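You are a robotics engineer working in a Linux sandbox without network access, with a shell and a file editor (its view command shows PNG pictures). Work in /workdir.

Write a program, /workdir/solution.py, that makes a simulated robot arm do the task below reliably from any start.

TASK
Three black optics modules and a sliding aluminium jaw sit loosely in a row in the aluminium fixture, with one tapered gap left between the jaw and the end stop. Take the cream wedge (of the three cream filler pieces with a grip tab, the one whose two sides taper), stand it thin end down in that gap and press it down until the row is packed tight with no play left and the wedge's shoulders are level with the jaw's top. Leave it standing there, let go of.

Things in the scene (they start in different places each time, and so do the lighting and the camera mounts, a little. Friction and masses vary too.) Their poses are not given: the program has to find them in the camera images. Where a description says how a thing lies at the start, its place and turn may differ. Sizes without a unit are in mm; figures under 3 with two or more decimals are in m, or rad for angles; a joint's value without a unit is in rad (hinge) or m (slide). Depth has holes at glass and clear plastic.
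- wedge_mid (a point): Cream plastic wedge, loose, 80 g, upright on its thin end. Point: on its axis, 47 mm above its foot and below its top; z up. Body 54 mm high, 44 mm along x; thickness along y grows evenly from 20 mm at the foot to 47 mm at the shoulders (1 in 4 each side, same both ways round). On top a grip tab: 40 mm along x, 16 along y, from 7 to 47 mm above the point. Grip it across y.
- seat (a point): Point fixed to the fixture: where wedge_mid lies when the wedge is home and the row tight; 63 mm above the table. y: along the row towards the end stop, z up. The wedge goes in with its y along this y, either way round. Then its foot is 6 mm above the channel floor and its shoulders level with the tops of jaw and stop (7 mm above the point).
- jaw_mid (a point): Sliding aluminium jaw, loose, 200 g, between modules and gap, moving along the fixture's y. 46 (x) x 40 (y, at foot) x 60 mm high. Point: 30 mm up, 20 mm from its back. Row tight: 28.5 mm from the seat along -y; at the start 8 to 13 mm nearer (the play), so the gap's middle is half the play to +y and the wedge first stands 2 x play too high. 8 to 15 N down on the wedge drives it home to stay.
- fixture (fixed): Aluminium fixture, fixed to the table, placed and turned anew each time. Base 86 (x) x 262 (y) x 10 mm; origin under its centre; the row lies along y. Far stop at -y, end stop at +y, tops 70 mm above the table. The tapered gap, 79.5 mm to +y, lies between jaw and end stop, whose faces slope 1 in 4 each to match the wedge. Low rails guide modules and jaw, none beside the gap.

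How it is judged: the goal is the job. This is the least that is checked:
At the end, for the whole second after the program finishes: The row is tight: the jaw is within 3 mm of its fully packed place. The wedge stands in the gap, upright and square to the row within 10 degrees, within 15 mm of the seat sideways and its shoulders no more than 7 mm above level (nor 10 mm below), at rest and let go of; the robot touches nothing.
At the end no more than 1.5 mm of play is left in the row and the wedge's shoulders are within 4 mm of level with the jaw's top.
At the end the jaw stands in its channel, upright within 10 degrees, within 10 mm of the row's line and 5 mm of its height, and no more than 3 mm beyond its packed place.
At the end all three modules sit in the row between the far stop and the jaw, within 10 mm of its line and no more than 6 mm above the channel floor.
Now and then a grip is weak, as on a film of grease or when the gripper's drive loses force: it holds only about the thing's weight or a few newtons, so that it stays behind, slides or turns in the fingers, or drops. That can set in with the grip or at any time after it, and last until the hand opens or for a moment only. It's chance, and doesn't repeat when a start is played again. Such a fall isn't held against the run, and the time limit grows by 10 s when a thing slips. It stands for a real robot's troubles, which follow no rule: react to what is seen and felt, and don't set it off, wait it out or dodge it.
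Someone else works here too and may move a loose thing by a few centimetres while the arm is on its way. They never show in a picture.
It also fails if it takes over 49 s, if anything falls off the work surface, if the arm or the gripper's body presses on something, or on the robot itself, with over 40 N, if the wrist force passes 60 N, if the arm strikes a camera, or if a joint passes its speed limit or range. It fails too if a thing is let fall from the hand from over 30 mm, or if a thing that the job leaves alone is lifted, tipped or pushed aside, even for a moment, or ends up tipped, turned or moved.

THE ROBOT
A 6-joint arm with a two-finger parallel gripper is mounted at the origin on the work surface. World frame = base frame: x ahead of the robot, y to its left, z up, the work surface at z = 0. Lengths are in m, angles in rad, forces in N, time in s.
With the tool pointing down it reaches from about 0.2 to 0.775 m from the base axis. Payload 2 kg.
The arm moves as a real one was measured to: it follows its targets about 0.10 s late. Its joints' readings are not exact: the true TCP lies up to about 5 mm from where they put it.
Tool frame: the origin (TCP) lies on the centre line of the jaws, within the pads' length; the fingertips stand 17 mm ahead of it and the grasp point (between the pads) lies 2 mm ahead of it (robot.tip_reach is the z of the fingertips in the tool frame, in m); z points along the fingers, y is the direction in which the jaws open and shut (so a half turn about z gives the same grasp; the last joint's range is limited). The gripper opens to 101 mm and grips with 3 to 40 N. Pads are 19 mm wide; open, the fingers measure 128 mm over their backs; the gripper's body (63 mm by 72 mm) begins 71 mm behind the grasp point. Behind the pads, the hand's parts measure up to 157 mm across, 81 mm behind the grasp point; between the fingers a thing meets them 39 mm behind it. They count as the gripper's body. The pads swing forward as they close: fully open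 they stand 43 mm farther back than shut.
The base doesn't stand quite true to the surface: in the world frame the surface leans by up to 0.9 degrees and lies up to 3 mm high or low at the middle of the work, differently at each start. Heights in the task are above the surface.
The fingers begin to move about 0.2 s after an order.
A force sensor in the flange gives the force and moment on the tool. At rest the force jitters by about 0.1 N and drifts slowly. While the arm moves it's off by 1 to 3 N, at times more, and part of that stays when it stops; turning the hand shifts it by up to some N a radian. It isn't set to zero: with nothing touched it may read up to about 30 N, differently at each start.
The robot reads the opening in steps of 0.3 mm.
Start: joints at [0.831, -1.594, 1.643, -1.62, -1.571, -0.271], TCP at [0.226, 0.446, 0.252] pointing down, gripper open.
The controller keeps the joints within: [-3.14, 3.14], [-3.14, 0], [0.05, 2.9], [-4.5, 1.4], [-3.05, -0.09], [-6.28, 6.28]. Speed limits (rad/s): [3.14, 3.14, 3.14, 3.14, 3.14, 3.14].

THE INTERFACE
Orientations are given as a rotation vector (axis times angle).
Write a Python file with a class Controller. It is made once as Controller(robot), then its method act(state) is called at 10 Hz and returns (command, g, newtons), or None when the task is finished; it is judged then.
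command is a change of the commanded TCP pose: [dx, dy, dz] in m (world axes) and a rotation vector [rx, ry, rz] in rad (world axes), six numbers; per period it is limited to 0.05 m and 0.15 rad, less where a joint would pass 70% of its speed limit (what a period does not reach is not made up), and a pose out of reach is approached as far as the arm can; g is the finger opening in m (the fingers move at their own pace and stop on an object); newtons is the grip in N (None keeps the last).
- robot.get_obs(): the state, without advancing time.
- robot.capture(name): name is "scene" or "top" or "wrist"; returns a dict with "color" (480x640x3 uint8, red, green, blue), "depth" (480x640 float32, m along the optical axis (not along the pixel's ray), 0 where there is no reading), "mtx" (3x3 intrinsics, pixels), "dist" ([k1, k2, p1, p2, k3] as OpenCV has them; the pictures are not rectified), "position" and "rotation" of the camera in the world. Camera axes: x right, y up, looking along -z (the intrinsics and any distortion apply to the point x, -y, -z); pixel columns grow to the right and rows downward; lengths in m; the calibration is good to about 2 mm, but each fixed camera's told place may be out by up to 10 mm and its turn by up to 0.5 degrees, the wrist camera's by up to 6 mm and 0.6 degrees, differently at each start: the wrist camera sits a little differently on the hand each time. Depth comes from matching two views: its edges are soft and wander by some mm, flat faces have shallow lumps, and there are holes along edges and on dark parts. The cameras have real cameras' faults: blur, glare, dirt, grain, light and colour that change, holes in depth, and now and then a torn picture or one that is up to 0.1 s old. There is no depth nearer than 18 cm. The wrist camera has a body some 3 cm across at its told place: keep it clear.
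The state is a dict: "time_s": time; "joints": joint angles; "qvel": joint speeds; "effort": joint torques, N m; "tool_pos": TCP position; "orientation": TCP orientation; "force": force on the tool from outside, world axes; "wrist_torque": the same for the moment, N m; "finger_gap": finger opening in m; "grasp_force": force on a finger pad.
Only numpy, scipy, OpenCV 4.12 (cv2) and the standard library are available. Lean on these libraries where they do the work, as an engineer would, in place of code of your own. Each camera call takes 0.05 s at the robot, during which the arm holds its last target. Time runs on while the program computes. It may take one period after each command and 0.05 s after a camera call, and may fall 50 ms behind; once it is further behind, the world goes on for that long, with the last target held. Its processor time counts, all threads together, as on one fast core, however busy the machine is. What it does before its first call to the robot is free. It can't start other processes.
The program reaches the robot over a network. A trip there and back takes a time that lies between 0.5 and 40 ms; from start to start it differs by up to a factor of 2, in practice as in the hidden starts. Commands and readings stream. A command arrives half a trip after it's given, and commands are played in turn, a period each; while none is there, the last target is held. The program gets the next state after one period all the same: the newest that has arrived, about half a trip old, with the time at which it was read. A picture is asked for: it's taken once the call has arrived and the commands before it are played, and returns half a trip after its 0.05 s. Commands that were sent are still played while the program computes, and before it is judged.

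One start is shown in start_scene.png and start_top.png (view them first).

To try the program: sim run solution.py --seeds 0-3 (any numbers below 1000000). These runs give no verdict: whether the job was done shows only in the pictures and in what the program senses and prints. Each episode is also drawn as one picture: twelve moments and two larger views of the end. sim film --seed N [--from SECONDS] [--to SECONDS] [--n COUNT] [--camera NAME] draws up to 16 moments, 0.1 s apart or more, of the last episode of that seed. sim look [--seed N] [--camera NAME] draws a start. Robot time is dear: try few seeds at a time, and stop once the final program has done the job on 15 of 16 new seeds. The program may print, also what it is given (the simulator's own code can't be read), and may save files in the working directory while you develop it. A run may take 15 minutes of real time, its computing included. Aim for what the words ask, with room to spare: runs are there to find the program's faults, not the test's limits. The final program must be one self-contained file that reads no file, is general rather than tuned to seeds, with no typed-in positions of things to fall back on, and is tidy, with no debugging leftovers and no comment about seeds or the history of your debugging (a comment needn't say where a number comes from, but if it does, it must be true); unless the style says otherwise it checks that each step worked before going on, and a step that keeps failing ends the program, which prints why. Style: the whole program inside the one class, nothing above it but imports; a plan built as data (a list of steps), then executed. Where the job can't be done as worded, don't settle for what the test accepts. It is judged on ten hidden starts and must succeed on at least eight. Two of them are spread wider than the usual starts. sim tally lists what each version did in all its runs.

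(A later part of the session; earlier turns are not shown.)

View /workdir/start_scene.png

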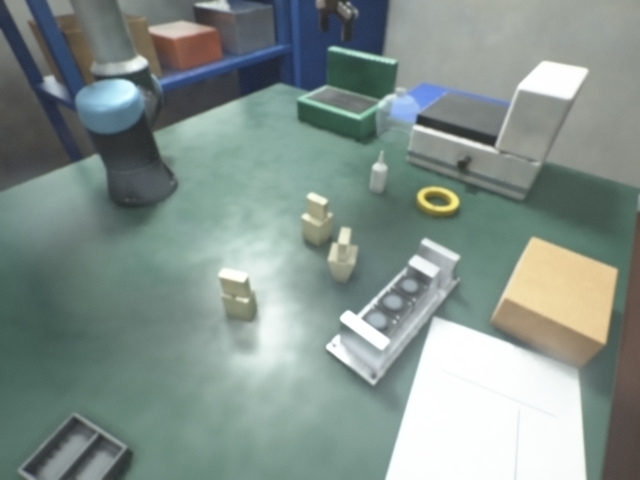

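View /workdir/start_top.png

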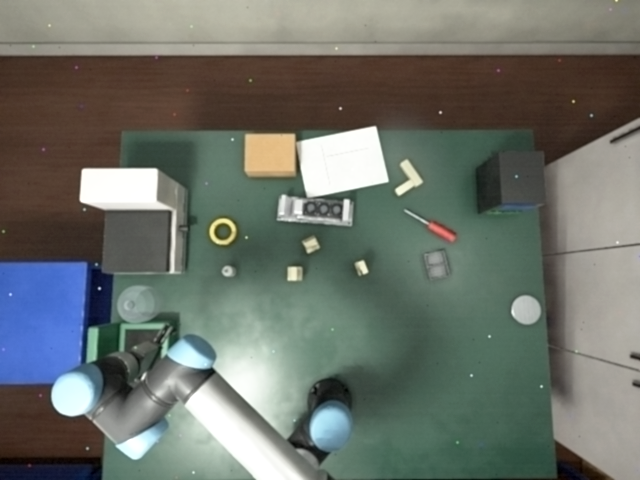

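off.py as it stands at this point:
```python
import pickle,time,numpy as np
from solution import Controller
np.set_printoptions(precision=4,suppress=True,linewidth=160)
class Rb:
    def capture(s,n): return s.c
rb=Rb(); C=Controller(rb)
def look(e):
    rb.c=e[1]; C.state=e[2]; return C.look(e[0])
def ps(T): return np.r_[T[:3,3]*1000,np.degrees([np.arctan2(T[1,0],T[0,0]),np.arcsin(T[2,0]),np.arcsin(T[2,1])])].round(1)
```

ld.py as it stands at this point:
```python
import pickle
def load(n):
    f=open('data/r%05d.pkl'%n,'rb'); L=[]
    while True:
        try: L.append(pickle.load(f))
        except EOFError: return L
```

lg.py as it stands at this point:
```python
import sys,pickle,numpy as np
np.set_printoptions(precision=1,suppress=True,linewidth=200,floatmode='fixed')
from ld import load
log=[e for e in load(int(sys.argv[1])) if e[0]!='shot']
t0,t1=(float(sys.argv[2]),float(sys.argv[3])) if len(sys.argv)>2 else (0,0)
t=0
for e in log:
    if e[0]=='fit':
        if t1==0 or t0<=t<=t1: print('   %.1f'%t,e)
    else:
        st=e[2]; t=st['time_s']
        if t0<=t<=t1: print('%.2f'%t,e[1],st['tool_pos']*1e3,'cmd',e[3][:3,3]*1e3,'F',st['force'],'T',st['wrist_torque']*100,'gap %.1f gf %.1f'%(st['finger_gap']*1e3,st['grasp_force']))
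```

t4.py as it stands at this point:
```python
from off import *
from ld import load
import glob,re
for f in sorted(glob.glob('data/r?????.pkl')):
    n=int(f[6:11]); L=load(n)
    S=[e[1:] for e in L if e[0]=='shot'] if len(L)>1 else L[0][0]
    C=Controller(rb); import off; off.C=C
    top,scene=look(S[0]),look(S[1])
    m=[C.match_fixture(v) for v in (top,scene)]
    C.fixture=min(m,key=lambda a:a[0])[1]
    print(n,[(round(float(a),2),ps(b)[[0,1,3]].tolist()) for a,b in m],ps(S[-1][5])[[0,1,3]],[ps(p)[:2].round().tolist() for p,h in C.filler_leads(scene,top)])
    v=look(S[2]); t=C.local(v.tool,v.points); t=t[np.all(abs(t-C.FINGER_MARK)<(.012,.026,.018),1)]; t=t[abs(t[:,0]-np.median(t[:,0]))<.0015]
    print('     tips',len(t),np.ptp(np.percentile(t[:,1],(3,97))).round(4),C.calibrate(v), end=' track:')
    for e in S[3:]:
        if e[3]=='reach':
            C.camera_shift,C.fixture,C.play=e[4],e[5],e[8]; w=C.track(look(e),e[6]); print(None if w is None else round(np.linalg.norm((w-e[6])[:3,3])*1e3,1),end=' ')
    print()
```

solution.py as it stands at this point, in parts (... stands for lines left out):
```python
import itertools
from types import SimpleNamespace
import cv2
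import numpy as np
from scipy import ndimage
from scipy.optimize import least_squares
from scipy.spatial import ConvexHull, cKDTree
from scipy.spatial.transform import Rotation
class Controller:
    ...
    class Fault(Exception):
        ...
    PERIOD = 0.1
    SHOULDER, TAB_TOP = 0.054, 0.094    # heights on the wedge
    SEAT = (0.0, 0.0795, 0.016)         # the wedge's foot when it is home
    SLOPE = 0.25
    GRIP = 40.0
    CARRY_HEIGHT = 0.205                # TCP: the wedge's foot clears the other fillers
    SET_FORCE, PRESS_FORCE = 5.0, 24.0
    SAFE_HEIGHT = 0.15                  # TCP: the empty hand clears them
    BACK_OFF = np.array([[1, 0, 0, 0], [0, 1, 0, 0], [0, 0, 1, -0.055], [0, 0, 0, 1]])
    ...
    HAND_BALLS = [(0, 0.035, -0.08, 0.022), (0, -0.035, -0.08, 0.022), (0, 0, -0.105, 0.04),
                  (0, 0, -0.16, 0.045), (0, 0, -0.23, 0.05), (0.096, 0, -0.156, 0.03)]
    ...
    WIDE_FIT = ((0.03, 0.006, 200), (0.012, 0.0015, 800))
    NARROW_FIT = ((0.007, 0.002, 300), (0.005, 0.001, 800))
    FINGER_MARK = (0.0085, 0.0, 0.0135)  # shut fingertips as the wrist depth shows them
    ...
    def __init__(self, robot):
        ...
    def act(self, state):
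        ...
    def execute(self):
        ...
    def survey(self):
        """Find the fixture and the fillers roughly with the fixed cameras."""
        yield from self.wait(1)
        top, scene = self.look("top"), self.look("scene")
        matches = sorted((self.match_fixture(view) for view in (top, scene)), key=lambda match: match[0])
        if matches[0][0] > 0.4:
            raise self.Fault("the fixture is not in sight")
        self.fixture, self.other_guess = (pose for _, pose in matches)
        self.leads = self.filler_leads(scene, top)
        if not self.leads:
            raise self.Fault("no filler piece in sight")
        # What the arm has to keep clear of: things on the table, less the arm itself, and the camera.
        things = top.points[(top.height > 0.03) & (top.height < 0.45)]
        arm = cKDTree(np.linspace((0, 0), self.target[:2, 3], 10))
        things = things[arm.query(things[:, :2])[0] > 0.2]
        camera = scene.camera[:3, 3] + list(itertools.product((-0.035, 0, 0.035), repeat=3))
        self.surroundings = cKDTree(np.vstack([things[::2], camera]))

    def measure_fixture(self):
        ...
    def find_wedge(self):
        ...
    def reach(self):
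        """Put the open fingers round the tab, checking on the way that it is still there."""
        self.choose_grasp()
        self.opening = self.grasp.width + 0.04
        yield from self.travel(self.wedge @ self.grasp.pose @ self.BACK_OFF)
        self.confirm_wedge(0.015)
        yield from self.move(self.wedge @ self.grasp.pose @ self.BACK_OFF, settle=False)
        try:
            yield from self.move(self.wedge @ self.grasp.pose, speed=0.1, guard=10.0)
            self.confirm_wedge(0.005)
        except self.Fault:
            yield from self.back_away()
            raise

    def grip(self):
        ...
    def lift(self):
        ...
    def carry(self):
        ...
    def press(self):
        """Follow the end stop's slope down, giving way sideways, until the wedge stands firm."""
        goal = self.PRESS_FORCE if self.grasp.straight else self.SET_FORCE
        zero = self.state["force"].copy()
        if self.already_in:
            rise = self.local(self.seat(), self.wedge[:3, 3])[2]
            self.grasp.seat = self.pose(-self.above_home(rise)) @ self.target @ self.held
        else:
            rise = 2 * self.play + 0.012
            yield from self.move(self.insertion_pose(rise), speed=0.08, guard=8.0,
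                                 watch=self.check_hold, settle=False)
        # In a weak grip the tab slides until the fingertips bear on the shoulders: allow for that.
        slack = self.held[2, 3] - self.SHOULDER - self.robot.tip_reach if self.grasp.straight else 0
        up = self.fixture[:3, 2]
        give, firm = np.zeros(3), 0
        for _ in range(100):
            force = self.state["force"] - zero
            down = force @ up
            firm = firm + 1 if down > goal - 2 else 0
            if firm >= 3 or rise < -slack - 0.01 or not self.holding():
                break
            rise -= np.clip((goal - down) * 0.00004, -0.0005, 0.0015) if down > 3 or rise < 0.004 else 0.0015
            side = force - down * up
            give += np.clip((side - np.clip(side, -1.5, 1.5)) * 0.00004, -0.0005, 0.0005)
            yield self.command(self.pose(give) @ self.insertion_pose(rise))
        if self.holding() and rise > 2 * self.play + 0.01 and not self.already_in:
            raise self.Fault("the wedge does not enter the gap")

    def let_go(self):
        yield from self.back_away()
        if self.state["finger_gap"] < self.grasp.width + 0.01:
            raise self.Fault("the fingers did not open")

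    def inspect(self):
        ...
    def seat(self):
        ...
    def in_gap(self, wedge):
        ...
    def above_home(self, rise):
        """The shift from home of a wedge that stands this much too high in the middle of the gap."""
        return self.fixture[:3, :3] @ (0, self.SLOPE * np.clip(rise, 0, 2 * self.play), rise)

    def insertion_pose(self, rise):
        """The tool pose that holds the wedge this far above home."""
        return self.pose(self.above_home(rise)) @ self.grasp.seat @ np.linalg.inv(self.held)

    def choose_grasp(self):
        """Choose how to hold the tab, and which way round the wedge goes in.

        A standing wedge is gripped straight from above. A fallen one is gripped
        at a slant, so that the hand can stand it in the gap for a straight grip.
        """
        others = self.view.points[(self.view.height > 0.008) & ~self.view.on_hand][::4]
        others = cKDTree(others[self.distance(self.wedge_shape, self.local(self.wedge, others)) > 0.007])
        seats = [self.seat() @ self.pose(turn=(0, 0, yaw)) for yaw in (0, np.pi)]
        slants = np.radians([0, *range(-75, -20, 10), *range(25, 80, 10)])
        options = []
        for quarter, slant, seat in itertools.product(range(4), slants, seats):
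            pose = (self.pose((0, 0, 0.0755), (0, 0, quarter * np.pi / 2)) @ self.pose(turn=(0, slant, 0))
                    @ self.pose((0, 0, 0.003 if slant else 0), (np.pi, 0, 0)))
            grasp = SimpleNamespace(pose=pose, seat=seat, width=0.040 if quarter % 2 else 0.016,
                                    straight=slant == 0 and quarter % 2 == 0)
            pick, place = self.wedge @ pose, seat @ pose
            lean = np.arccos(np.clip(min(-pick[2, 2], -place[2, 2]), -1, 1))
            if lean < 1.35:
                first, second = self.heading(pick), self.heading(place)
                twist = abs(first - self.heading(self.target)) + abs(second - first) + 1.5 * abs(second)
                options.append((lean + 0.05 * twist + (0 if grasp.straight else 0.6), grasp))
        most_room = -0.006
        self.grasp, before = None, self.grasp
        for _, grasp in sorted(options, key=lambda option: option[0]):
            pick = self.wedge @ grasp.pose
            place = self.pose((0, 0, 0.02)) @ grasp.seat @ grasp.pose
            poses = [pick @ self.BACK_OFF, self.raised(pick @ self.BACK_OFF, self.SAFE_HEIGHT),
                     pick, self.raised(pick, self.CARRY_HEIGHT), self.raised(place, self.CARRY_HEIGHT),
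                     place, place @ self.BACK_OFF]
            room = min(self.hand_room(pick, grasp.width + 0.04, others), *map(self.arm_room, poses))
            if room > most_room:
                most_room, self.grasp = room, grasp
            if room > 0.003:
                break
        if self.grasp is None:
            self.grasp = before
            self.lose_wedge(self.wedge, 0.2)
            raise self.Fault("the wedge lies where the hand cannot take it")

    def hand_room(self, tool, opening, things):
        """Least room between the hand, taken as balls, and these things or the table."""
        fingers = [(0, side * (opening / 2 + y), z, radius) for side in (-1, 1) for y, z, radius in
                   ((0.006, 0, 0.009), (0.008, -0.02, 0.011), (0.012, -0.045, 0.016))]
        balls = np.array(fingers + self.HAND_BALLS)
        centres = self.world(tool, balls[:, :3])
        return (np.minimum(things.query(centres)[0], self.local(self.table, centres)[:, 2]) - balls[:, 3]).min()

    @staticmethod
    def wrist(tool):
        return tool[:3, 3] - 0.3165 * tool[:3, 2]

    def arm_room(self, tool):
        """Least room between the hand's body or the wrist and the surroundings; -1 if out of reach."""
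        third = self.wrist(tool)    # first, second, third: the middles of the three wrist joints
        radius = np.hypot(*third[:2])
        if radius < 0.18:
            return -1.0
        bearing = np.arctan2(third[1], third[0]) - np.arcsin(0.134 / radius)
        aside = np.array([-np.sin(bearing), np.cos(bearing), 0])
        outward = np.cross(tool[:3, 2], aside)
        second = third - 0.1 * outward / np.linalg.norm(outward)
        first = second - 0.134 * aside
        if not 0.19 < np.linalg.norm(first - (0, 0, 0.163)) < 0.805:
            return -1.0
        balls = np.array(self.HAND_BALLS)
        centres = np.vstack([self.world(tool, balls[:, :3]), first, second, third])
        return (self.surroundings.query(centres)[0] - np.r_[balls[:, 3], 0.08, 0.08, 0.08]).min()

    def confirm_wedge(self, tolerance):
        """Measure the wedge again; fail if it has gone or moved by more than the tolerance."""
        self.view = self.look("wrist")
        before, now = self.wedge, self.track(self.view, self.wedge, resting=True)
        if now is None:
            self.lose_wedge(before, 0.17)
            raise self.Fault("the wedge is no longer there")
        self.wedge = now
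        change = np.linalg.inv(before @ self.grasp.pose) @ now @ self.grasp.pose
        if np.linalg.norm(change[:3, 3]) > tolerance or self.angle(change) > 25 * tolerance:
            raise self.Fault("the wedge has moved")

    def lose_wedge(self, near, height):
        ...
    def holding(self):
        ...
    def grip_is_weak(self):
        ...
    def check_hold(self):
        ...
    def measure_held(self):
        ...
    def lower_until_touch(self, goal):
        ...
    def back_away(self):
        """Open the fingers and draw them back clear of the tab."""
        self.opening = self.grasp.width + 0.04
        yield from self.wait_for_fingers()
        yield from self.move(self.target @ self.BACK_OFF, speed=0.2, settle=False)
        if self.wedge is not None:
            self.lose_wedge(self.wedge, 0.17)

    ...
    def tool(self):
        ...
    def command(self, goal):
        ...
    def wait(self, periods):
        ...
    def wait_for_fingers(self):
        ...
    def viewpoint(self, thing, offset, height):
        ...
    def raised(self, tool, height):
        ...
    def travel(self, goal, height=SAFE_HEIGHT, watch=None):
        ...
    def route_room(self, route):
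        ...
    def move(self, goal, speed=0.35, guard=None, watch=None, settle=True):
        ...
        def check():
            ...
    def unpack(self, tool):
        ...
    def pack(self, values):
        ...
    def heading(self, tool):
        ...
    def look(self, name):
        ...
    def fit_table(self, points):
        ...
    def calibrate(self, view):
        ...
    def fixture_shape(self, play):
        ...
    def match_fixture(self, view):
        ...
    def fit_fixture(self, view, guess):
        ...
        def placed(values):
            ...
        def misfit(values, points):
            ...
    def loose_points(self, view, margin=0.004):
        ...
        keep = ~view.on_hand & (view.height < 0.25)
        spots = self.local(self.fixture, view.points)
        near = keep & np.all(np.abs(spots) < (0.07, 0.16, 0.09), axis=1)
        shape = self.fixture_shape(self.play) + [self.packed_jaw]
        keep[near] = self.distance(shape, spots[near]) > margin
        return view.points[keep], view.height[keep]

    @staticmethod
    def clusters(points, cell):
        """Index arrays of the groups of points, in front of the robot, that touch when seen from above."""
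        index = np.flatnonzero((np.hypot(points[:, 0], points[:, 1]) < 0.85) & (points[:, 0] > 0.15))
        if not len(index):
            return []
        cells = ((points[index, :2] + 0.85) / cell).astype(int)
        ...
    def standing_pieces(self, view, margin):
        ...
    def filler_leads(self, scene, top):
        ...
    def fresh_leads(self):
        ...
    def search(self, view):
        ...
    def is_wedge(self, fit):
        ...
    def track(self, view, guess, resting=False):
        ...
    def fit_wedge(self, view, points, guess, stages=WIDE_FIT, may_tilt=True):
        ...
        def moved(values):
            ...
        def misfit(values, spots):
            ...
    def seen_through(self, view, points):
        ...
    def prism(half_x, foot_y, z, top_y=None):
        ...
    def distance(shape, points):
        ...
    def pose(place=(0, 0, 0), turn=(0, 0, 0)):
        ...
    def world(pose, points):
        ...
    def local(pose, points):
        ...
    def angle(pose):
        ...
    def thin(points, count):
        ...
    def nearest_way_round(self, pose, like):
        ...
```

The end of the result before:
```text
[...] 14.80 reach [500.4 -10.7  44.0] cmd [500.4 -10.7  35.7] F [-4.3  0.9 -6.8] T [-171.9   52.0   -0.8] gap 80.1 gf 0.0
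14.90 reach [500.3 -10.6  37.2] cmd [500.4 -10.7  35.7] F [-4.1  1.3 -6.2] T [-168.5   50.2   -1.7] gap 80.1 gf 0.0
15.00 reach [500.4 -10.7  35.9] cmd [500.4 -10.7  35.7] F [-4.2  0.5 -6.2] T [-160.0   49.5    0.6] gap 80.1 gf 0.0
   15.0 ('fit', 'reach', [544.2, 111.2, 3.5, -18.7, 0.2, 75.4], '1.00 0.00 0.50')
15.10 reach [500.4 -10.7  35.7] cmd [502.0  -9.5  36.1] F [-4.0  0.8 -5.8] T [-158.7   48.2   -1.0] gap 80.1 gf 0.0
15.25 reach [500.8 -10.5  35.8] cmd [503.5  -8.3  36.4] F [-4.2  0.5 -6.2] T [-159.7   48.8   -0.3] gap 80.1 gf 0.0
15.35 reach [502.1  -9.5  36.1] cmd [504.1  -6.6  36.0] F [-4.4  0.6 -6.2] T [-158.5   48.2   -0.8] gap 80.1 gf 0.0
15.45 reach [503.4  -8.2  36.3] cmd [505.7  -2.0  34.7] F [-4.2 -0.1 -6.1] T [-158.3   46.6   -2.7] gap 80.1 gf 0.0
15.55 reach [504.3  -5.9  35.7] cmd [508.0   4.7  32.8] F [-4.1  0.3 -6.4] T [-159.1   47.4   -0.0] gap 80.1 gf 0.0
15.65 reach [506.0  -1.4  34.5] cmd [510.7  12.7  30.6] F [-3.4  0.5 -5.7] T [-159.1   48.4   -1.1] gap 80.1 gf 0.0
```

```bash
cd /workdir; cat > t6.py <<'E'
from off import *
from ld import load
import off,sys
from scipy.spatial import cKDTree
S=[e[1:] for e in load(6449) if e[0]=='shot']
it=iter(S); rb.capture=lambda n: next(it)[1]; rb.tip_reach=.017
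C.state=S[0][2]; C.target=C.tool(); list(C.survey()); del rb.capture
e=[e for e in S if e[3]=='find wedge'][0]
C.camera_shift,C.fixture=e[4],e[5]; C.view=look(e); C.target=C.tool(); C.wedge=C.search(C.view)
pick=C.wedge@C.pose((0,0,.0755),(np.pi,0,0))
o=C.view.points[(C.view.height>.008)&~C.view.on_hand][::4]; o=o[C.distance(C.wedge_shape,C.local(C.wedge,o))>.007]
print(C.hand_room(pick,.056,cKDTree(o)),C.arm_room(pick),C.arm_room(C.raised(pick,.205)),C.arm_room(pick@C.BACK_OFF))
l=C.local(C.wedge,o); print(l[np.linalg.norm(l[:,:2],axis=1)<.07]*1e3)
t=C.surroundings.data; print(t[np.linalg.norm(t[:,:2]-C.wedge[:2,3],axis=1)<.2][:,2].max())
E
python3 t6.py
```

```text
-0.00872350052318345 0.03534937198249904 0.08340271371827822 0.08395613271000564
[[ 39.9715  57.2029 178.3233]
 [ 23.5627 -17.2795 191.6551]]
0.5165329681348807
```

```bash
cd /workdir; python3 - <<'E'
s=open('solution.py').read()
def rep(a,b,n=1):
    global s
    assert s.count(a)>=1,a
    s=s.replace(a,b)
def between(a,b,new):
    global s
    i=s.index(a); j=s.index(b,i); s=s[:i]+new+s[j:]
between("    def choose_grasp","    @staticmethod\n    def wrist",'''    def choose_grasp(self):
        """Choose how to hold the tab, and which way round the wedge goes in.

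        A standing wedge is gripped straight from above. A fallen one is gripped
        at a slant, so that the hand can stand it in the gap for a straight grip.
        """
        others = self.loose_points(self.view, 0.008)[0][::4]
        others = others[self.distance(self.wedge_shape, self.local(self.wedge, others)) > 0.009]
        others = cKDTree(self.without_strays(others))
        chosen, most_room = None, -0.002
        for grasp in self.grasp_options():
            room = self.grasp_room(grasp, others, most_room)
            if room > most_room:
                chosen, most_room = grasp, room
            if room > 0.002:
                break
        if chosen is None:
            self.lose_wedge(self.wedge, 0.2)
            raise self.Fault("the wedge lies where the hand cannot take it")
        self.grasp = chosen

    def grasp_options(self):
        """The ways to hold the tab; first those that lean and twist the hand least."""
        seats = [self.seat() @ self.pose(turn=(0, 0, yaw)) for yaw in (0, np.pi)]
        slants = np.radians([0, *range(-75, -20, 10), *range(25, 80, 10)])
        options = []
        for quarter, slant, seat in itertools.product(range(4), slants, seats):
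            pose = (self.pose((0, 0, 0.0755), (0, 0, quarter * np.pi / 2)) @ self.pose(turn=(0, slant, 0))
                    @ self.pose((0, 0, 0.003 if slant else 0), (np.pi, 0, 0)))
            width = 0.040 if quarter % 2 else 0.016
            straight = slant == 0 and quarter % 2 == 0
            pick, place = self.wedge @ pose, seat @ pose
            lean = np.arccos(np.clip(min(-pick[2, 2], -place[2, 2]), -1, 1))
            if lean > 1.35:
                continue
            first, second = self.heading(pick), self.heading(place)
            twist = abs(first - self.heading(self.target)) + abs(second - first) + 1.5 * abs(second)
            cost = lean + 0.05 * twist + (0 if straight else 0.8)
            for spare, extra in ((0.036, 0), (0.018, 0.15)):
                options.append(SimpleNamespace(pose=pose, seat=seat, width=width, opening=width + spare,
                                               straight=straight, cost=cost + extra))
        return sorted(options, key=lambda option: option.cost)

    def grasp_room(self, grasp, others, floor):
        """Least room on the way to a grasp and on to the gap; stops looking once it is below floor."""
        pick = self.wedge @ grasp.pose
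        ready = pick @ self.BACK_OFF
        place = self.pose((0, 0, 0.02)) @ grasp.seat @ grasp.pose
        arm = [ready, self.raised(ready, self.SAFE_HEIGHT), pick, self.raised(pick, self.CARRY_HEIGHT),
               self.raised(place, self.CARRY_HEIGHT), place, place @ self.BACK_OFF]
        hand = [(pick, grasp.width)]
        hand += [(pick @ self.pose((0, 0, -back)), grasp.opening) for back in (0, 0.018, 0.036)]
        hand += [(self.pose((0, 0, up)) @ ready, grasp.opening) for up in (0, 0.025, 0.05)]
        least = np.inf
        for room in itertools.chain((self.hand_room(*stop, others) for stop in hand), map(self.arm_room, arm)):
            least = min(least, room)
            if least < floor:
                break
        return least

    def hand_room(self, tool, opening, others):
        """Least room between the hand, taken as balls, and the table, the fixture or the other things."""
        back = 0.043 * (opening / 0.101) ** 2.6     # the fingers draw back as they open
        fingers = [(0, side * (opening / 2 + y), z - back, radius) for side in (-1, 1) for y, z, radius in
                   ((0.006, 0.008, 0.010), (0.008, -0.01, 0.011), (0.013, -0.028, 0.015), (0.014, -0.045, 0.017))]
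        balls = np.array(fingers + self.HAND_BALLS)
        centres = self.world(tool, balls[:, :3])
        distances = [others.query(centres)[0], self.local(self.table, centres)[:, 2],
                     self.distance(self.fixture_shape(self.play), self.local(self.fixture, centres))]
        return (distances - balls[:, 3]).min()

    @staticmethod
    def without_strays(points):
        return points[cKDTree(points).query(points, [6])[0][:, 0] < 0.012]

''')
rep("self.opening = self.grasp.width + 0.04","self.opening = self.grasp.opening")
rep("np.vstack([things[::2], camera])","np.vstack([self.without_strays(things), camera])")
rep("< self.grasp.width + 0.01:","< self.grasp.width + 0.008:")
open('solution.py','w').write(s)
E
cat > t6.py <<'E'
from off import *
from ld import load
import off,glob
for f in sorted(glob.glob('data/r?????.pkl')):
  n=int(f[6:11]); L=load(n)
  S=[e[1:] for e in L if e[0]=='shot'] if len(L)>1 else L[0][0]
  C=off.C=Controller(rb); print(n,end=': ')
  it=iter(S); rb.capture=lambda n: next(it)[1]
  C.state=S[0][2]; C.target=C.tool(); list(C.survey()); del rb.capture; first=True
  for e in S:
    if e[3] not in('find wedge','inspect'): continue
    C.camera_shift,C.fixture,C.play=e[4],e[5],e[8]; C.view=look(e); C.target=C.tool(); C.wedge=C.search(C.view)
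    if C.wedge is None: print('NONE',end=' '); continue
    if first: t=C.surroundings.data; C.surroundings=type(C.surroundings)(t[np.hypot(*(t[:,:2]-C.wedge[:2,3]).T)>.06]); first=False
    t=time.process_time(); up=C.wedge[2,2]>.9
    try: C.choose_grasp(); g=C.grasp; print('[%s %s w%d o%d lean%d %.2fs]'%('up' if up else 'lie','S' if g.straight else '-',g.width*1e3,g.opening*1e3,np.degrees(np.arccos(-(C.wedge@g.pose)[2,2])),time.process_time()-t),end=' ')
    except C.Fault as f: print('[cannot]',end=' ')
  print()
E
OMP_NUM_THREADS=1 python3 t6.py
```

```text
1517: [up S w16 o52 lean0 0.12s] [lie - w40 o76 lean11 0.13s] [up S w16 o52 lean0 0.17s] [up S w16 o52 lean0 0.18s] 
6449: [up S w16 o52 lean0 0.12s] [cannot] 
18354: [up S w16 o52 lean0 0.13s] [up S w16 o52 lean1 0.13s] 
22905: [up S w16 o52 lean0 0.16s] [lie - w40 o76 lean21 0.10s] [up S w16 o52 lean1 0.12s] [up S w16 o52 lean1 0.12s] 
26813: [up S w16 o52 lean0 0.07s] [lie - w40 o76 lean10 0.15s] [up S w16 o52 lean0 0.12s] [up S w16 o52 lean0 0.08s] 
33485: [up S w16 o52 lean0 0.13s] [lie - w40 o76 lean30 0.09s] [up S w16 o52 lean1 0.12s] [up S w16 o52 lean0 0.13s] 
36194: [up S w16 o52 lean0 0.11s] [up S w16 o52 lean0 0.11s] [up S w16 o52 lean0 0.16s] 
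37307: [up S w16 o52 lean0 0.13s] [lie - w40 o76 lean41 0.13s] [lie - w40 o76 lean41 0.14s] [lie - w40 o76 lean41 0.09s] [lie - w40 o76 lean41 0.09s] 
37751: [up S w16 o52 lean0 0.13s] [lie - w40 o76 lean30 0.09s] [up S w16 o52 lean0 0.13s] 
40889: [up S w16 o52 lean0 0.13s] [lie - w40 o76 lean30 0.08s] [up S w16 o52 lean0 0.12s] [up S w16 o52 lean0 0.13s] 
44497: [up S w16 o52 lean0 0.13s] [up S w16 o52 lean4 0.15s] [up S w16 o52 lean0 0.12s] 
52905: [up S w16 o52 lean0 0.15s] [up S w16 o52 lean1 0.19s] [up S w16 o52 lean0 0.14s] 
54305: [up S w16 o52 lean0 0.13s] [lie - w40 o76 lean41 0.09s] [lie - w40 o76 lean41 0.09s] [lie - w40 o76 lean41 0.08s] [lie - w40 o76 lean41 0.10s]
```

```bash
cd /workdir; python3 - <<'E'
s=open('solution.py').read()
def between(a,b,new):
    global s
    i=s.index(a); j=s.index(b,i); s=s[:i]+new+s[j:]
between("        if self.holding() and rise >","    def let_go",'''        if self.holding() and (firm < 3 or rise > 2 * self.play + 0.01):
            self.already_in = False
            raise self.Fault("the wedge does not come to a firm stop in the gap")

''')
open('solution.py','w').write(s)
import numpy as np
from solution import Controller as C
from scipy.spatial import cKDTree
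print(cKDTree(C.without_strays(np.zeros((0,3)))).query(np.zeros((2,3)))[0])
E
cat > inj4.py <<'E'

class Controller(Controller):
    did=False
    def carry(s):
        if not s.did:
            s.did=True
            yield from s.move(s.raised(s.target,0.13))
            yield from s.move(s.pose((0,0,-0.05))@s.target@s.pose(turn=(0,-0.7,0)))
            print('INJECT tilted drop'); s.opening=0.026; yield from s.wait(5); s.opening=0.0
            yield from s.move(s.raised(s.target,0.2),settle=False)
        yield from super().carry()
E
(cat solution.py devtail.py inj2.py; echo "MODE=0.16") > dev.py; sim run dev.py --seeds 11
cat solution.py devtail.py inj4.py > dev.py; sim run dev.py --seeds 1,10
```

```text
[inf inf]
seed 11: ran (42.67 s, 0.67 s of it while the program computed)
  peaks (forces smoothed over 0.04 s; joint_speed as a share of its limit): {'wrist_N': 6.89, 'joint_speed': 0.54}
  printed:
    data/r00263.pkl
    fix [605.5, 81.9, -5.8, -16.1, -0.0, -0.7] play 10.2 shift [ 4.  -2.6  0.5]
    10.7 s, lift: the grip does not hold the wedge
    lift held [0.2, -1.9, -0.1, 0.1, 0.1, -0.2]
    INJECT drop 16.75
    17.1 s, carry: the wedge has dropped
    grasp 0.04 [ 0.61  0.14  0.1  -0.57  0.08  1.38]
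    lift held [0.8, 0.7, -0.7, -2.1, -1.0, 0.3]
    carry held [0.6, 0.7, -0.8, -1.0, -0.9, 0.2]
    36.0 s, inspect: the wedge stands in the gap but is still to be pressed
    lift held [0.0, -0.0, 0.0, 0.0, 0.0, 0.0]
    carry held [0.0, -0.0, 0.0, 0.0, 0.0, 0.0]
    Wedge: +0.4 mm from level, -0.5 mm across, 1.6 deg askew.
    41.3 s: the wedge is home.
    gf [ 0.   6.2 37.3 37.6]
    survey 0.1, measure fixture 2.9, find wedge 4.8, reach 7.1, grip 7.8, find wedge 11.6, reach 14.0, grip 14.7, lift 15.3, find wedge 17.9, reach 21.6, grip 22.3, lift 22.9, carry 26.3, press 32.1, let go 33.3, find wedge 36.0, reach 38.2, grip 38.8, lift 38.8, carry 38.8, press 39.5, let go 40.5, inspect 41.3
seed 11 drawn, picture: /workdir/pics/film_23_11.png
1 run
seed 1: ran (42.94 s, 0.46 s of it while the program computed)
  peaks (forces smoothed over 0.04 s; joint_speed as a share of its limit): {'wrist_N': 25.1, 'joint_speed': 0.63}
  printed:
    data/r16936.pkl
    fix [653.6, 126.5, -7.0, 15.8, -1.1, 0.4] play 10.1 shift [1.6 3.3 2.1]
    lift held [-0.6, -0.3, -0.1, 0.2, -0.4, 0.3]
    INJECT tilted drop
    12.9 s, carry: the wedge has dropped
    grasp 0.016 [ 0.37 -0.27  0.03  0.7  -0.35 -2.04]
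    lift held [0.8, -0.5, 0.0, 0.3, 0.3, 0.1]
    carry held [-3.1, 0.3, -1.4, -0.0, -3.9, 0.2]
    35.7 s, inspect: the wedge is not home: +2.3 mm from level, +0.8 mm across, 2.5 deg askew
    lift held [0.0, -0.0, 0.0, 0.0, 0.0, 0.0]
    carry held [0.0, -0.0, 0.0, 0.0, 0.0, 0.0]
    Wedge: +0.9 mm from level, +1.5 mm across, 2.8 deg askew.
    41.6 s: the wedge is home.
    gf [ 0.  34.5 34.6 36.9]
    survey 0.1, measure fixture 2.7, find wedge 6.1, reach 8.4, grip 9.1, lift 9.7, find wedge 15.3, reach 19.9, grip 20.6, lift 21.2, carry 26.5, press 32.7, let go 33.9, find wedge 35.7, reach 37.8, grip 38.5, lift 38.5, carry 38.5, press 39.7, let go 40.9, inspect 41.6
seed 10: ran (36.87 s, 0.49 s of it while the program computed)
  peaks (forces smoothed over 0.04 s; joint_speed as a share of its limit): {'wrist_N': 22.63, 'joint_speed': 0.64}
  printed:
    data/r18121.pkl
    fix [630.3, -57.2, -4.7, -11.8, -0.9, 0.6] play 11.6 shift [ 3.   3.5 -0.7]
    lift held [0.1, -1.5, -0.1, 0.0, 0.1, -0.1]
    INJECT tilted drop
    11.5 s, carry: the wedge has dropped
    grasp 0.016 [ 0.55  0.02  0.02  0.37  0.27 -0.94]
    lift held [0.6, 0.9, 0.1, -0.8, 0.3, 1.1]
    carry held [0.3, 0.1, -0.0, -0.8, 0.1, 1.1]
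    28.2 s, inspect: the wedge is not home: +22.7 mm from level, -1.8 mm across, 1.6 deg askew
    lift held [0.0, -0.0, 0.0, 0.0, 0.0, 0.0]
    carry held [0.0, -0.0, 0.0, 0.0, 0.0, 0.0]
    Wedge: +0.2 mm from level, -1.3 mm across, 1.9 deg askew.
    35.5 s: the wedge is home.
    gf [ 0.  34.5 34.6 38.6]
    survey 0.1, measure fixture 3.3, find wedge 4.7, reach 7.0, grip 7.6, lift 8.2, find wedge 13.4, reach 17.3, grip 18.0, lift 18.6, carry 23.0, press 24.8, let go 26.0, find wedge 28.2, reach 30.3, grip 30.9, lift 30.9, carry 30.9, press 33.6, let go 34.8, inspect 35.5
seed 1 drawn, picture: /workdir/pics/film_25_1.png
seed 10 drawn, picture: /workdir/pics/film_25_10.png
2 run
```

```bash
cd /workdir; python3 lg.py 263 7.2 9.6 | cut -c1-160; echo; python3 lg.py 263 26 33 | awk 'NR%4==0' | cut -c1-160; echo; python3 lg.py 263 38 41.5 | cut -c1-160; echo;  python3 lg.py 16936 38.3 39.8 | cut -c1-160
```

View /workdir/pics/film_23_11.png

```text
7.28 grip [ 540.6 -162.1   70.0] cmd [ 540.6 -162.1   70.0] F [-3.9  2.9 -2.5] T [-0.6  1.3  5.3] gap 52.0 gf 0.0
7.38 grip [ 540.6 -162.1   70.0] cmd [ 540.6 -162.1   70.0] F [-4.0  2.5 -2.5] T [-1.1  0.6  5.5] gap 52.0 gf 0.0
7.48 grip [ 540.6 -162.1   70.0] cmd [ 540.6 -162.1   70.0] F [-4.1  2.8 -2.8] T [-1.2 -0.4  5.3] gap 40.7 gf 0.0
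7.58 grip [ 540.6 -162.1   70.0] cmd [ 540.6 -162.1   70.0] F [-4.1  2.7 -2.6] T [-0.7  0.3  4.9] gap 27.8 gf 0.0
7.68 grip [ 540.6 -162.1   70.0] cmd [ 540.6 -162.1   70.0] F [-7.1  4.5 11.1] T [61.5 99.1  3.6] gap 15.5 gf 16.4
7.78 lift [ 540.7 -162.2   70.2] cmd [ 540.6 -162.1   73.9] F [-4.2  2.9 -0.2] T [ 5.0 10.0  5.3] gap 15.2 gf 35.5
7.88 lift [ 540.5 -162.0   70.8] cmd [ 540.6 -162.1   81.1] F [-4.2  2.7 -3.7] T [-1.1  2.7  4.9] gap 15.2 gf 35.2
7.98 lift [ 540.4 -162.0   74.6] cmd [ 540.6 -162.1   85.0] F [-4.1  2.7 -3.6] T [-2.2  1.4  4.4] gap 15.2 gf 35.2
8.08 lift [ 540.6 -162.1   80.6] cmd [ 540.6 -162.1   85.0] F [-4.0  2.4 -3.2] T [-1.3  0.2  5.0] gap 15.2 gf 35.2
8.18 lift [ 540.7 -162.1   84.3] cmd [ 540.6 -162.1   85.0] F [-3.7  2.4 -3.1] T [-2.4  1.2  4.3] gap 15.2 gf 35.2
8.28 lift [ 540.6 -162.1   84.9] cmd [ 540.6 -162.1   85.0] F [-3.7  2.0 -3.7] T [-8.7 -9.3  4.6] gap 15.2 gf 35.3
   8.3 ('fit', 'lift', [540.7, -162.1, 9.3, 47.1, 0.2, -0.9], '1.00 0.00 0.28')
8.38 lift [ 540.5 -162.1   85.0] cmd [ 540.6 -162.1   84.5] F [-3.9  2.1 -3.3] T [-1.1  1.0  4.5] gap 15.8 gf 7.1
8.53 lift [ 540.5 -162.1   84.9] cmd [ 540.6 -162.1   83.1] F [-4.0  2.2 -3.4] T [-1.3  0.9  5.3] gap 15.8 gf 5.1
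8.63 lift [ 540.6 -162.1   84.4] cmd [ 540.6 -162.1   81.1] F [-4.4  2.1 -2.4] T [-3.7  9.5  5.9] gap 15.8 gf 5.8
8.73 lift [ 540.6 -162.1   83.0] cmd [ 540.6 -162.1   78.8] F [-4.5  2.3 -2.3] T [-4.1  9.6  5.2] gap 15.8 gf 6.0
8.83 lift [ 540.6 -162.1   81.1] cmd [ 540.6 -162.1   76.3] F [-4.0  2.0 -1.7] T [0.6 3.5 5.1] gap 15.8 gf 6.5
8.93 lift [ 540.6 -162.1   78.8] cmd [ 540.6 -162.1   73.9] F [-3.9  1.9 -1.4] T [-0.6  1.3  5.3] gap 15.8 gf 7.2
9.03 lift [ 540.6 -162.1   76.3] cmd [ 540.6 -162.1   71.9] F [-4.2  1.6 -1.7] T [-2.4 -1.2  5.5] gap 15.8 gf 6.5
9.13 lift [ 540.6 -162.1   74.0] cmd [ 540.6 -162.1   70.6] F [-4.0  1.7 -2.0] T [-4.7 -3.2  5.2] gap 15.8 gf 6.5
9.23 lift [ 540.6 -162.1   72.1] cmd [ 540.6 -162.1   70.0] F [-3.7  2.0 -1.9] T [-6.6 -5.4  5.2] gap 15.8 gf 6.4
9.33 lift [ 540.6 -162.1   70.8] cmd [ 540.6 -162.1   70.0] F [-3.6  2.4 -1.9] T [-6.9 -6.1  4.7] gap 15.8 gf 6.4
9.43 lift [ 540.6 -162.1   70.2] cmd [ 540.6 -162.1   70.0] F [-3.8  2.5 -1.8] T [-6.9 -6.7  4.6] gap 15.8 gf 6.4
9.53 lift [ 540.6 -162.1   70.1] cmd [ 540.6 -162.1   70.0] F [-4.1  2.5 -1.8] T [-4.6 -4.0  6.0] gap 15.8 gf 6.4

26.31 press [631.0 163.8 158.1] cmd [631.1 163.8 156.5] F [-4.1  1.0 -3.8] T [-80.7  14.4   2.5] gap 39.1 gf 37.3
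26.71 press [631.0 163.7 145.9] cmd [631.0 163.5 132.4] F [-3.6  1.1 -3.9] T [-81.8  15.7   2.9] gap 39.1 gf 37.3
27.11 press [630.8 163.4 122.5] cmd [630.9 163.4 119.0] F [-3.7  1.1 -4.1] T [-83.8  15.8   3.0] gap 39.1 gf 37.3
27.51 press [630.9 163.3 115.9] cmd [630.9 163.3 113.0] F [-3.5  1.0 -3.9] T [-83.5  15.4   2.6] gap 39.1 gf 37.3
27.91 press [630.9 163.4 110.1] cmd [630.8 162.9 107.0] F [-3.3  2.2 -3.1] T [-40.7   4.9   2.9] gap 39.1 gf 37.3
28.31 press [630.6 162.2 104.1] cmd [630.3 161.3 101.1] F [-3.6  2.2 -2.6] T [-40.1   4.2   2.8] gap 39.1 gf 37.3
28.71 press [630.1 160.8  98.1] cmd [629.9 159.8  95.1] F [-3.1  2.7 -3.0] T [-18.7  -0.9   3.1] gap 39.1 gf 37.4
29.11 press [629.8 159.4  92.6] cmd [629.7 159.0  91.9] F [-3.3  2.4 -1.6] T [-1.2 -6.0 -0.1] gap 39.1 gf 37.5
29.51 press [629.8 159.2  92.0] cmd [629.6 158.9  91.5] F [-3.4  2.5 -1.0] T [ 3.5 -7.0 -1.1] gap 39.1 gf 37.6
29.91 press [629.8 159.1  91.6] cmd [629.6 158.9  91.2] F [-3.5  2.5 -1.0] T [ 4.4 -8.1 -1.3] gap 39.1 gf 37.6
30.31 press [629.8 159.0  91.3] cmd [629.6 158.8  90.8] F [-3.6  2.6 -1.2] T [ 3.0 -8.9 -1.7] gap 39.1 gf 37.6
30.71 press [629.7 158.9  90.9] cmd [629.6 158.7  90.4] F [-3.2  2.4 -1.1] T [ 3.2 -8.3 -1.9] gap 39.1 gf 37.6
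31.11 press [629.7 158.9  90.5] cmd [629.5 158.6  90.1] F [-3.3  2.7 -0.9] T [ 2.8 -9.3 -2.3] gap 39.1 gf 37.6
31.51 press [629.7 158.8  90.2] cmd [629.5 158.5  89.7] F [-3.4  2.6 -1.2] T [ 2.7 -8.4 -1.7] gap 39.1 gf 37.6
31.91 press [629.7 158.7  89.9] cmd [629.5 158.4  89.4] F [-3.3  2.4 -0.7] T [ 6.4 -7.4 -1.5] gap 39.1 gf 37.5
32.31 let go [629.7 158.6  89.7] cmd [629.5 158.4  89.3] F [-3.1  2.3 -0.8] T [ 7.1 -7.6 -0.9] gap 39.1 gf 37.5
32.71 let go [629.5 158.4  89.3] cmd [629.5 158.4  89.3] F [-3.5  1.1 -2.9] T [-73.2  12.8   2.5] gap 75.9 gf 0.0

38.07 reach [625.9 161.2  85.5] cmd [625.9 161.2  85.5] F [-5.2  3.6 -2.5] T [2.5 3.9 4.6] gap 52.0 gf 0.0
   38.1 ('fit', 'reach', [627.9, 159.9, 10.0, -15.4, 1.5, -0.5], '1.00 0.00 0.00')
38.17 grip [625.9 161.2  85.5] cmd [625.9 161.2  85.5] F [-5.1  3.6 -2.7] T [2.8 4.8 4.7] gap 52.0 gf 0.0
38.32 grip [625.9 161.3  85.5] cmd [625.9 161.2  85.5] F [-5.1  3.6 -2.4] T [2.4 4.8 3.4] gap 52.0 gf 0.0
38.42 grip [625.9 161.3  85.5] cmd [625.9 161.2  85.5] F [-5.1  3.7 -2.4] T [2.4 4.7 4.9] gap 52.0 gf 0.0
38.52 grip [625.9 161.3  85.5] cmd [625.9 161.2  85.5] F [-5.0  3.6 -2.7] T [0.9 4.3 3.6] gap 40.7 gf 0.0
38.62 grip [625.9 161.3  85.5] cmd [625.9 161.2  85.5] F [-5.1  3.5 -2.6] T [0.8 5.6 3.7] gap 27.8 gf 0.0
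38.72 grip [625.8 160.9  85.5] cmd [625.9 161.2  85.5] F [-12.4 -12.5   4.7] T [-397.6  191.7   -2.4] gap 15.5 gf 12.3
38.82 press [625.9 160.6  85.7] cmd [625.8 161.0  84.5] F [-7.9 -1.0  0.7] T [-138.8   88.9    8.1] gap 15.2 gf 34.7
38.92 press [625.9 160.6  85.5] cmd [625.8 161.0  83.5] F [-6.5 -0.5 -1.2] T [-125.2   42.0   11.4] gap 15.5 gf 18.2
39.02 press [625.8 160.6  84.5] cmd [625.9 161.0  82.4] F [-5.7  0.7 -2.5] T [-91.6  31.0   3.8] gap 16.2 gf 1.7
39.12 press [625.8 160.6  83.4] cmd [625.9 161.0  81.3] F [-5.7  0.7 -2.0] T [-86.2  29.5   2.9] gap 16.2 gf 1.5
39.22 press [625.8 160.6  82.3] cmd [625.9 161.0  80.3] F [-5.7  1.1 -2.2] T [-87.2  30.3   3.4] gap 16.2 gf 1.5
39.32 press [626.0 160.7  81.4] cmd [625.9 161.1  79.3] F [-5.4  2.2  0.2] T [-42.9  17.8   4.0] gap 16.8 gf 2.0
39.42 press [626.3 161.0  80.9] cmd [626.0 161.2  78.4] F [-5.3  3.5  3.0] T [3.1 1.3 4.5] gap 20.0 gf 2.7
39.52 let go [626.1 161.1  79.6] cmd [626.0 161.2  78.4] F [-4.8  3.7 -1.7] T [2.4 4.3 3.6] gap 29.7 gf 0.5
39.62 let go [626.1 161.2  78.8] cmd [626.0 161.2  78.4] F [-5.3  3.6  1.0] T [3.5 4.2 4.1] gap 33.3 gf 1.6
39.72 let go [626.2 161.2  78.8] cmd [626.0 161.2  78.4] F [-5.3  3.4  0.6] T [4.0 4.4 4.1] gap 33.6 gf 1.5
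39.82 let go [626.0 161.2  78.5] cmd [626.0 161.2  78.4] F [-4.9  3.6 -2.3] T [1.7 5.7 4.1] gap 44.9 gf 0.0
39.92 let go [626.0 161.2  78.4] cmd [626.0 161.2  78.4] F [-5.2  3.6 -2.3] T [2.4 5.1 3.8] gap 52.0 gf 0.0
40.02 let go [626.0 161.2  78.4] cmd [625.9 161.3  84.1] F [-4.9  3.6 -2.5] T [1.6 4.5 5.1] gap 52.0 gf 0.0
40.12 let go [625.8 161.2  79.5] cmd [625.5 161.5  97.8] F [-4.8  4.0 -3.3] T [1.6 6.7 3.7] gap 52.0 gf 0.0
40.22 let go [625.6 161.3  85.8] cmd [625.2 161.7 114.1] F [-4.8  3.5 -3.3] T [1.5 6.7 5.7] gap 52.0 gf 0.0
40.32 let go [625.4 161.5  98.6] cmd [624.9 161.9 127.7] F [-4.6  3.6 -3.1] T [1.4 4.7 4.3] gap 52.0 gf 0.0
40.42 let go [625.3 161.7 113.9] cmd [624.7 162.0 133.4] F [-5.3  3.9 -2.7] T [1.3 5.4 4.0] gap 52.0 gf 0.0
40.52 inspect [625.2 161.9 126.4] cmd [625.0 161.6 137.7] F [-4.2  4.1 -2.3] T [2.1 5.0 3.6] gap 52.0 gf 0.0
40.62 inspect [625.0 161.9 133.2] cmd [625.7 160.8 148.0] F [-4.4  3.8 -2.7] T [1.6 6.8 3.5] gap 52.0 gf 0.0
40.72 inspect [625.0 161.5 138.9] cmd [626.5 159.7 160.4] F [-5.1  4.0 -3.7] T [2.9 7.1 3.8] gap 52.0 gf 0.0
40.82 inspect [625.7 160.7 148.7] cmd [627.2 158.8 170.7] F [-5.0  3.6 -3.4] T [2.3 5.2 4.4] gap 63.3 gf 0.0
40.92 inspect [626.6 159.7 160.2] cmd [627.5 158.5 175.0] F [-4.9  3.5 -1.6] T [-1.0  4.1  4.1] gap 75.9 gf 0.0
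41.02 inspect [627.4 158.9 169.7] cmd [627.5 158.5 175.0] F [-4.9  3.6 -1.8] T [-1.9 -0.3  4.6] gap 87.9 gf 0.0
41.12 inspect [627.7 158.5 174.2] cmd [627.5 158.5 175.0] F [-4.7  3.4 -2.4] T [-1.3  0.5  3.9] gap 96.9 gf 0.0
41.22 inspect [627.6 158.4 175.0] cmd [627.5 158.5 175.0] F [-5.0  3.4 -2.9] T [-0.9  0.9  4.8] gap 100.1 gf 0.0
   41.2 ('fit', 'inspect', [627.0, 158.9, 9.8, -15.3, 1.3, -0.1], '1.00 0.00 0.00')
41.32 inspect [627.6 158.4 175.0] cmd [627.5 158.5 175.0] F [-4.7  3.4 -2.7] T [-0.4  1.6  3.5] gap 100.1 gf 0.0

38.39 grip [631.6 202.9  87.7] cmd [631.4 203.3  87.6] F [  0.2 -12.5   0.2] T [-164.8  -36.6  -12.4] gap 15.5 gf 13.0
38.49 press [631.7 202.8  87.8] cmd [631.5 203.1  86.6] F [-1.1 -8.7 -0.3] T [-108.9  -14.0  -11.5] gap 15.2 gf 34.6
38.59 press [631.7 202.8  87.7] cmd [631.5 202.9  85.7] F [-1.8 -8.7  2.0] T [-104.0    9.5  -10.0] gap 15.2 gf 35.0
38.69 press [631.9 202.6  87.2] cmd [631.5 202.7  85.0] F [-2.5 -8.6  6.4] T [-90.1  40.1  -9.3] gap 15.2 gf 35.6
38.79 press [632.1 202.5  86.8] cmd [631.5 202.6  84.5] F [-3.7 -8.8 11.0] T [-76.0  76.0  -8.0] gap 15.2 gf 35.9
38.89 press [632.3 202.4  86.4] cmd [631.4 202.6  84.1] F [-3.5 -8.9 12.6] T [-72.8  70.4  -9.5] gap 15.2 gf 36.0
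38.99 press [632.4 202.3  86.1] cmd [631.4 202.6  83.7] F [-3.7 -9.3 15.3] T [-75.8  79.0  -9.6] gap 15.2 gf 36.2
39.09 press [632.5 202.3  85.9] cmd [631.3 202.6  83.5] F [-3.8 -9.4 17.0] T [-91.1  75.3  -9.5] gap 15.2 gf 36.3
39.19 press [632.5 202.2  85.8] cmd [631.2 202.6  83.3] F [-4.2 -9.7 19.1] T [-96.1  92.9  -9.1] gap 15.2 gf 36.5
39.29 press [632.5 202.2  85.7] cmd [631.1 202.6  83.1] F [-4.5 -9.9 20.3] T [-100.2   96.9   -8.5] gap 15.2 gf 36.6
39.39 press [632.5 202.2  85.7] cmd [631.0 202.6  83.0] F [-4.1 -9.8 19.2] T [-106.8   82.2   -9.2] gap 15.2 gf 36.4
39.49 press [632.5 202.2  85.6] cmd [630.9 202.6  82.9] F [ -4.5 -10.2  22.1] T [-106.0   90.0   -8.5] gap 15.2 gf 36.9
39.59 press [632.5 202.2  85.5] cmd [630.9 202.6  82.8] F [-3.4 -9.9 22.3] T [-107.6   62.8  -10.1] gap 15.2 gf 36.9
39.69 let go [632.5 202.2  85.5] cmd [630.9 202.6  82.8] F [ -3.3 -10.3  22.6] T [-105.5   61.3   -9.1] gap 15.2 gf 36.9
39.79 let go [632.5 202.2  85.5] cmd [630.9 202.6  82.8] F [-3.1 -9.8 22.8] T [-103.1   56.5   -9.7] gap 15.2 gf 36.9
```

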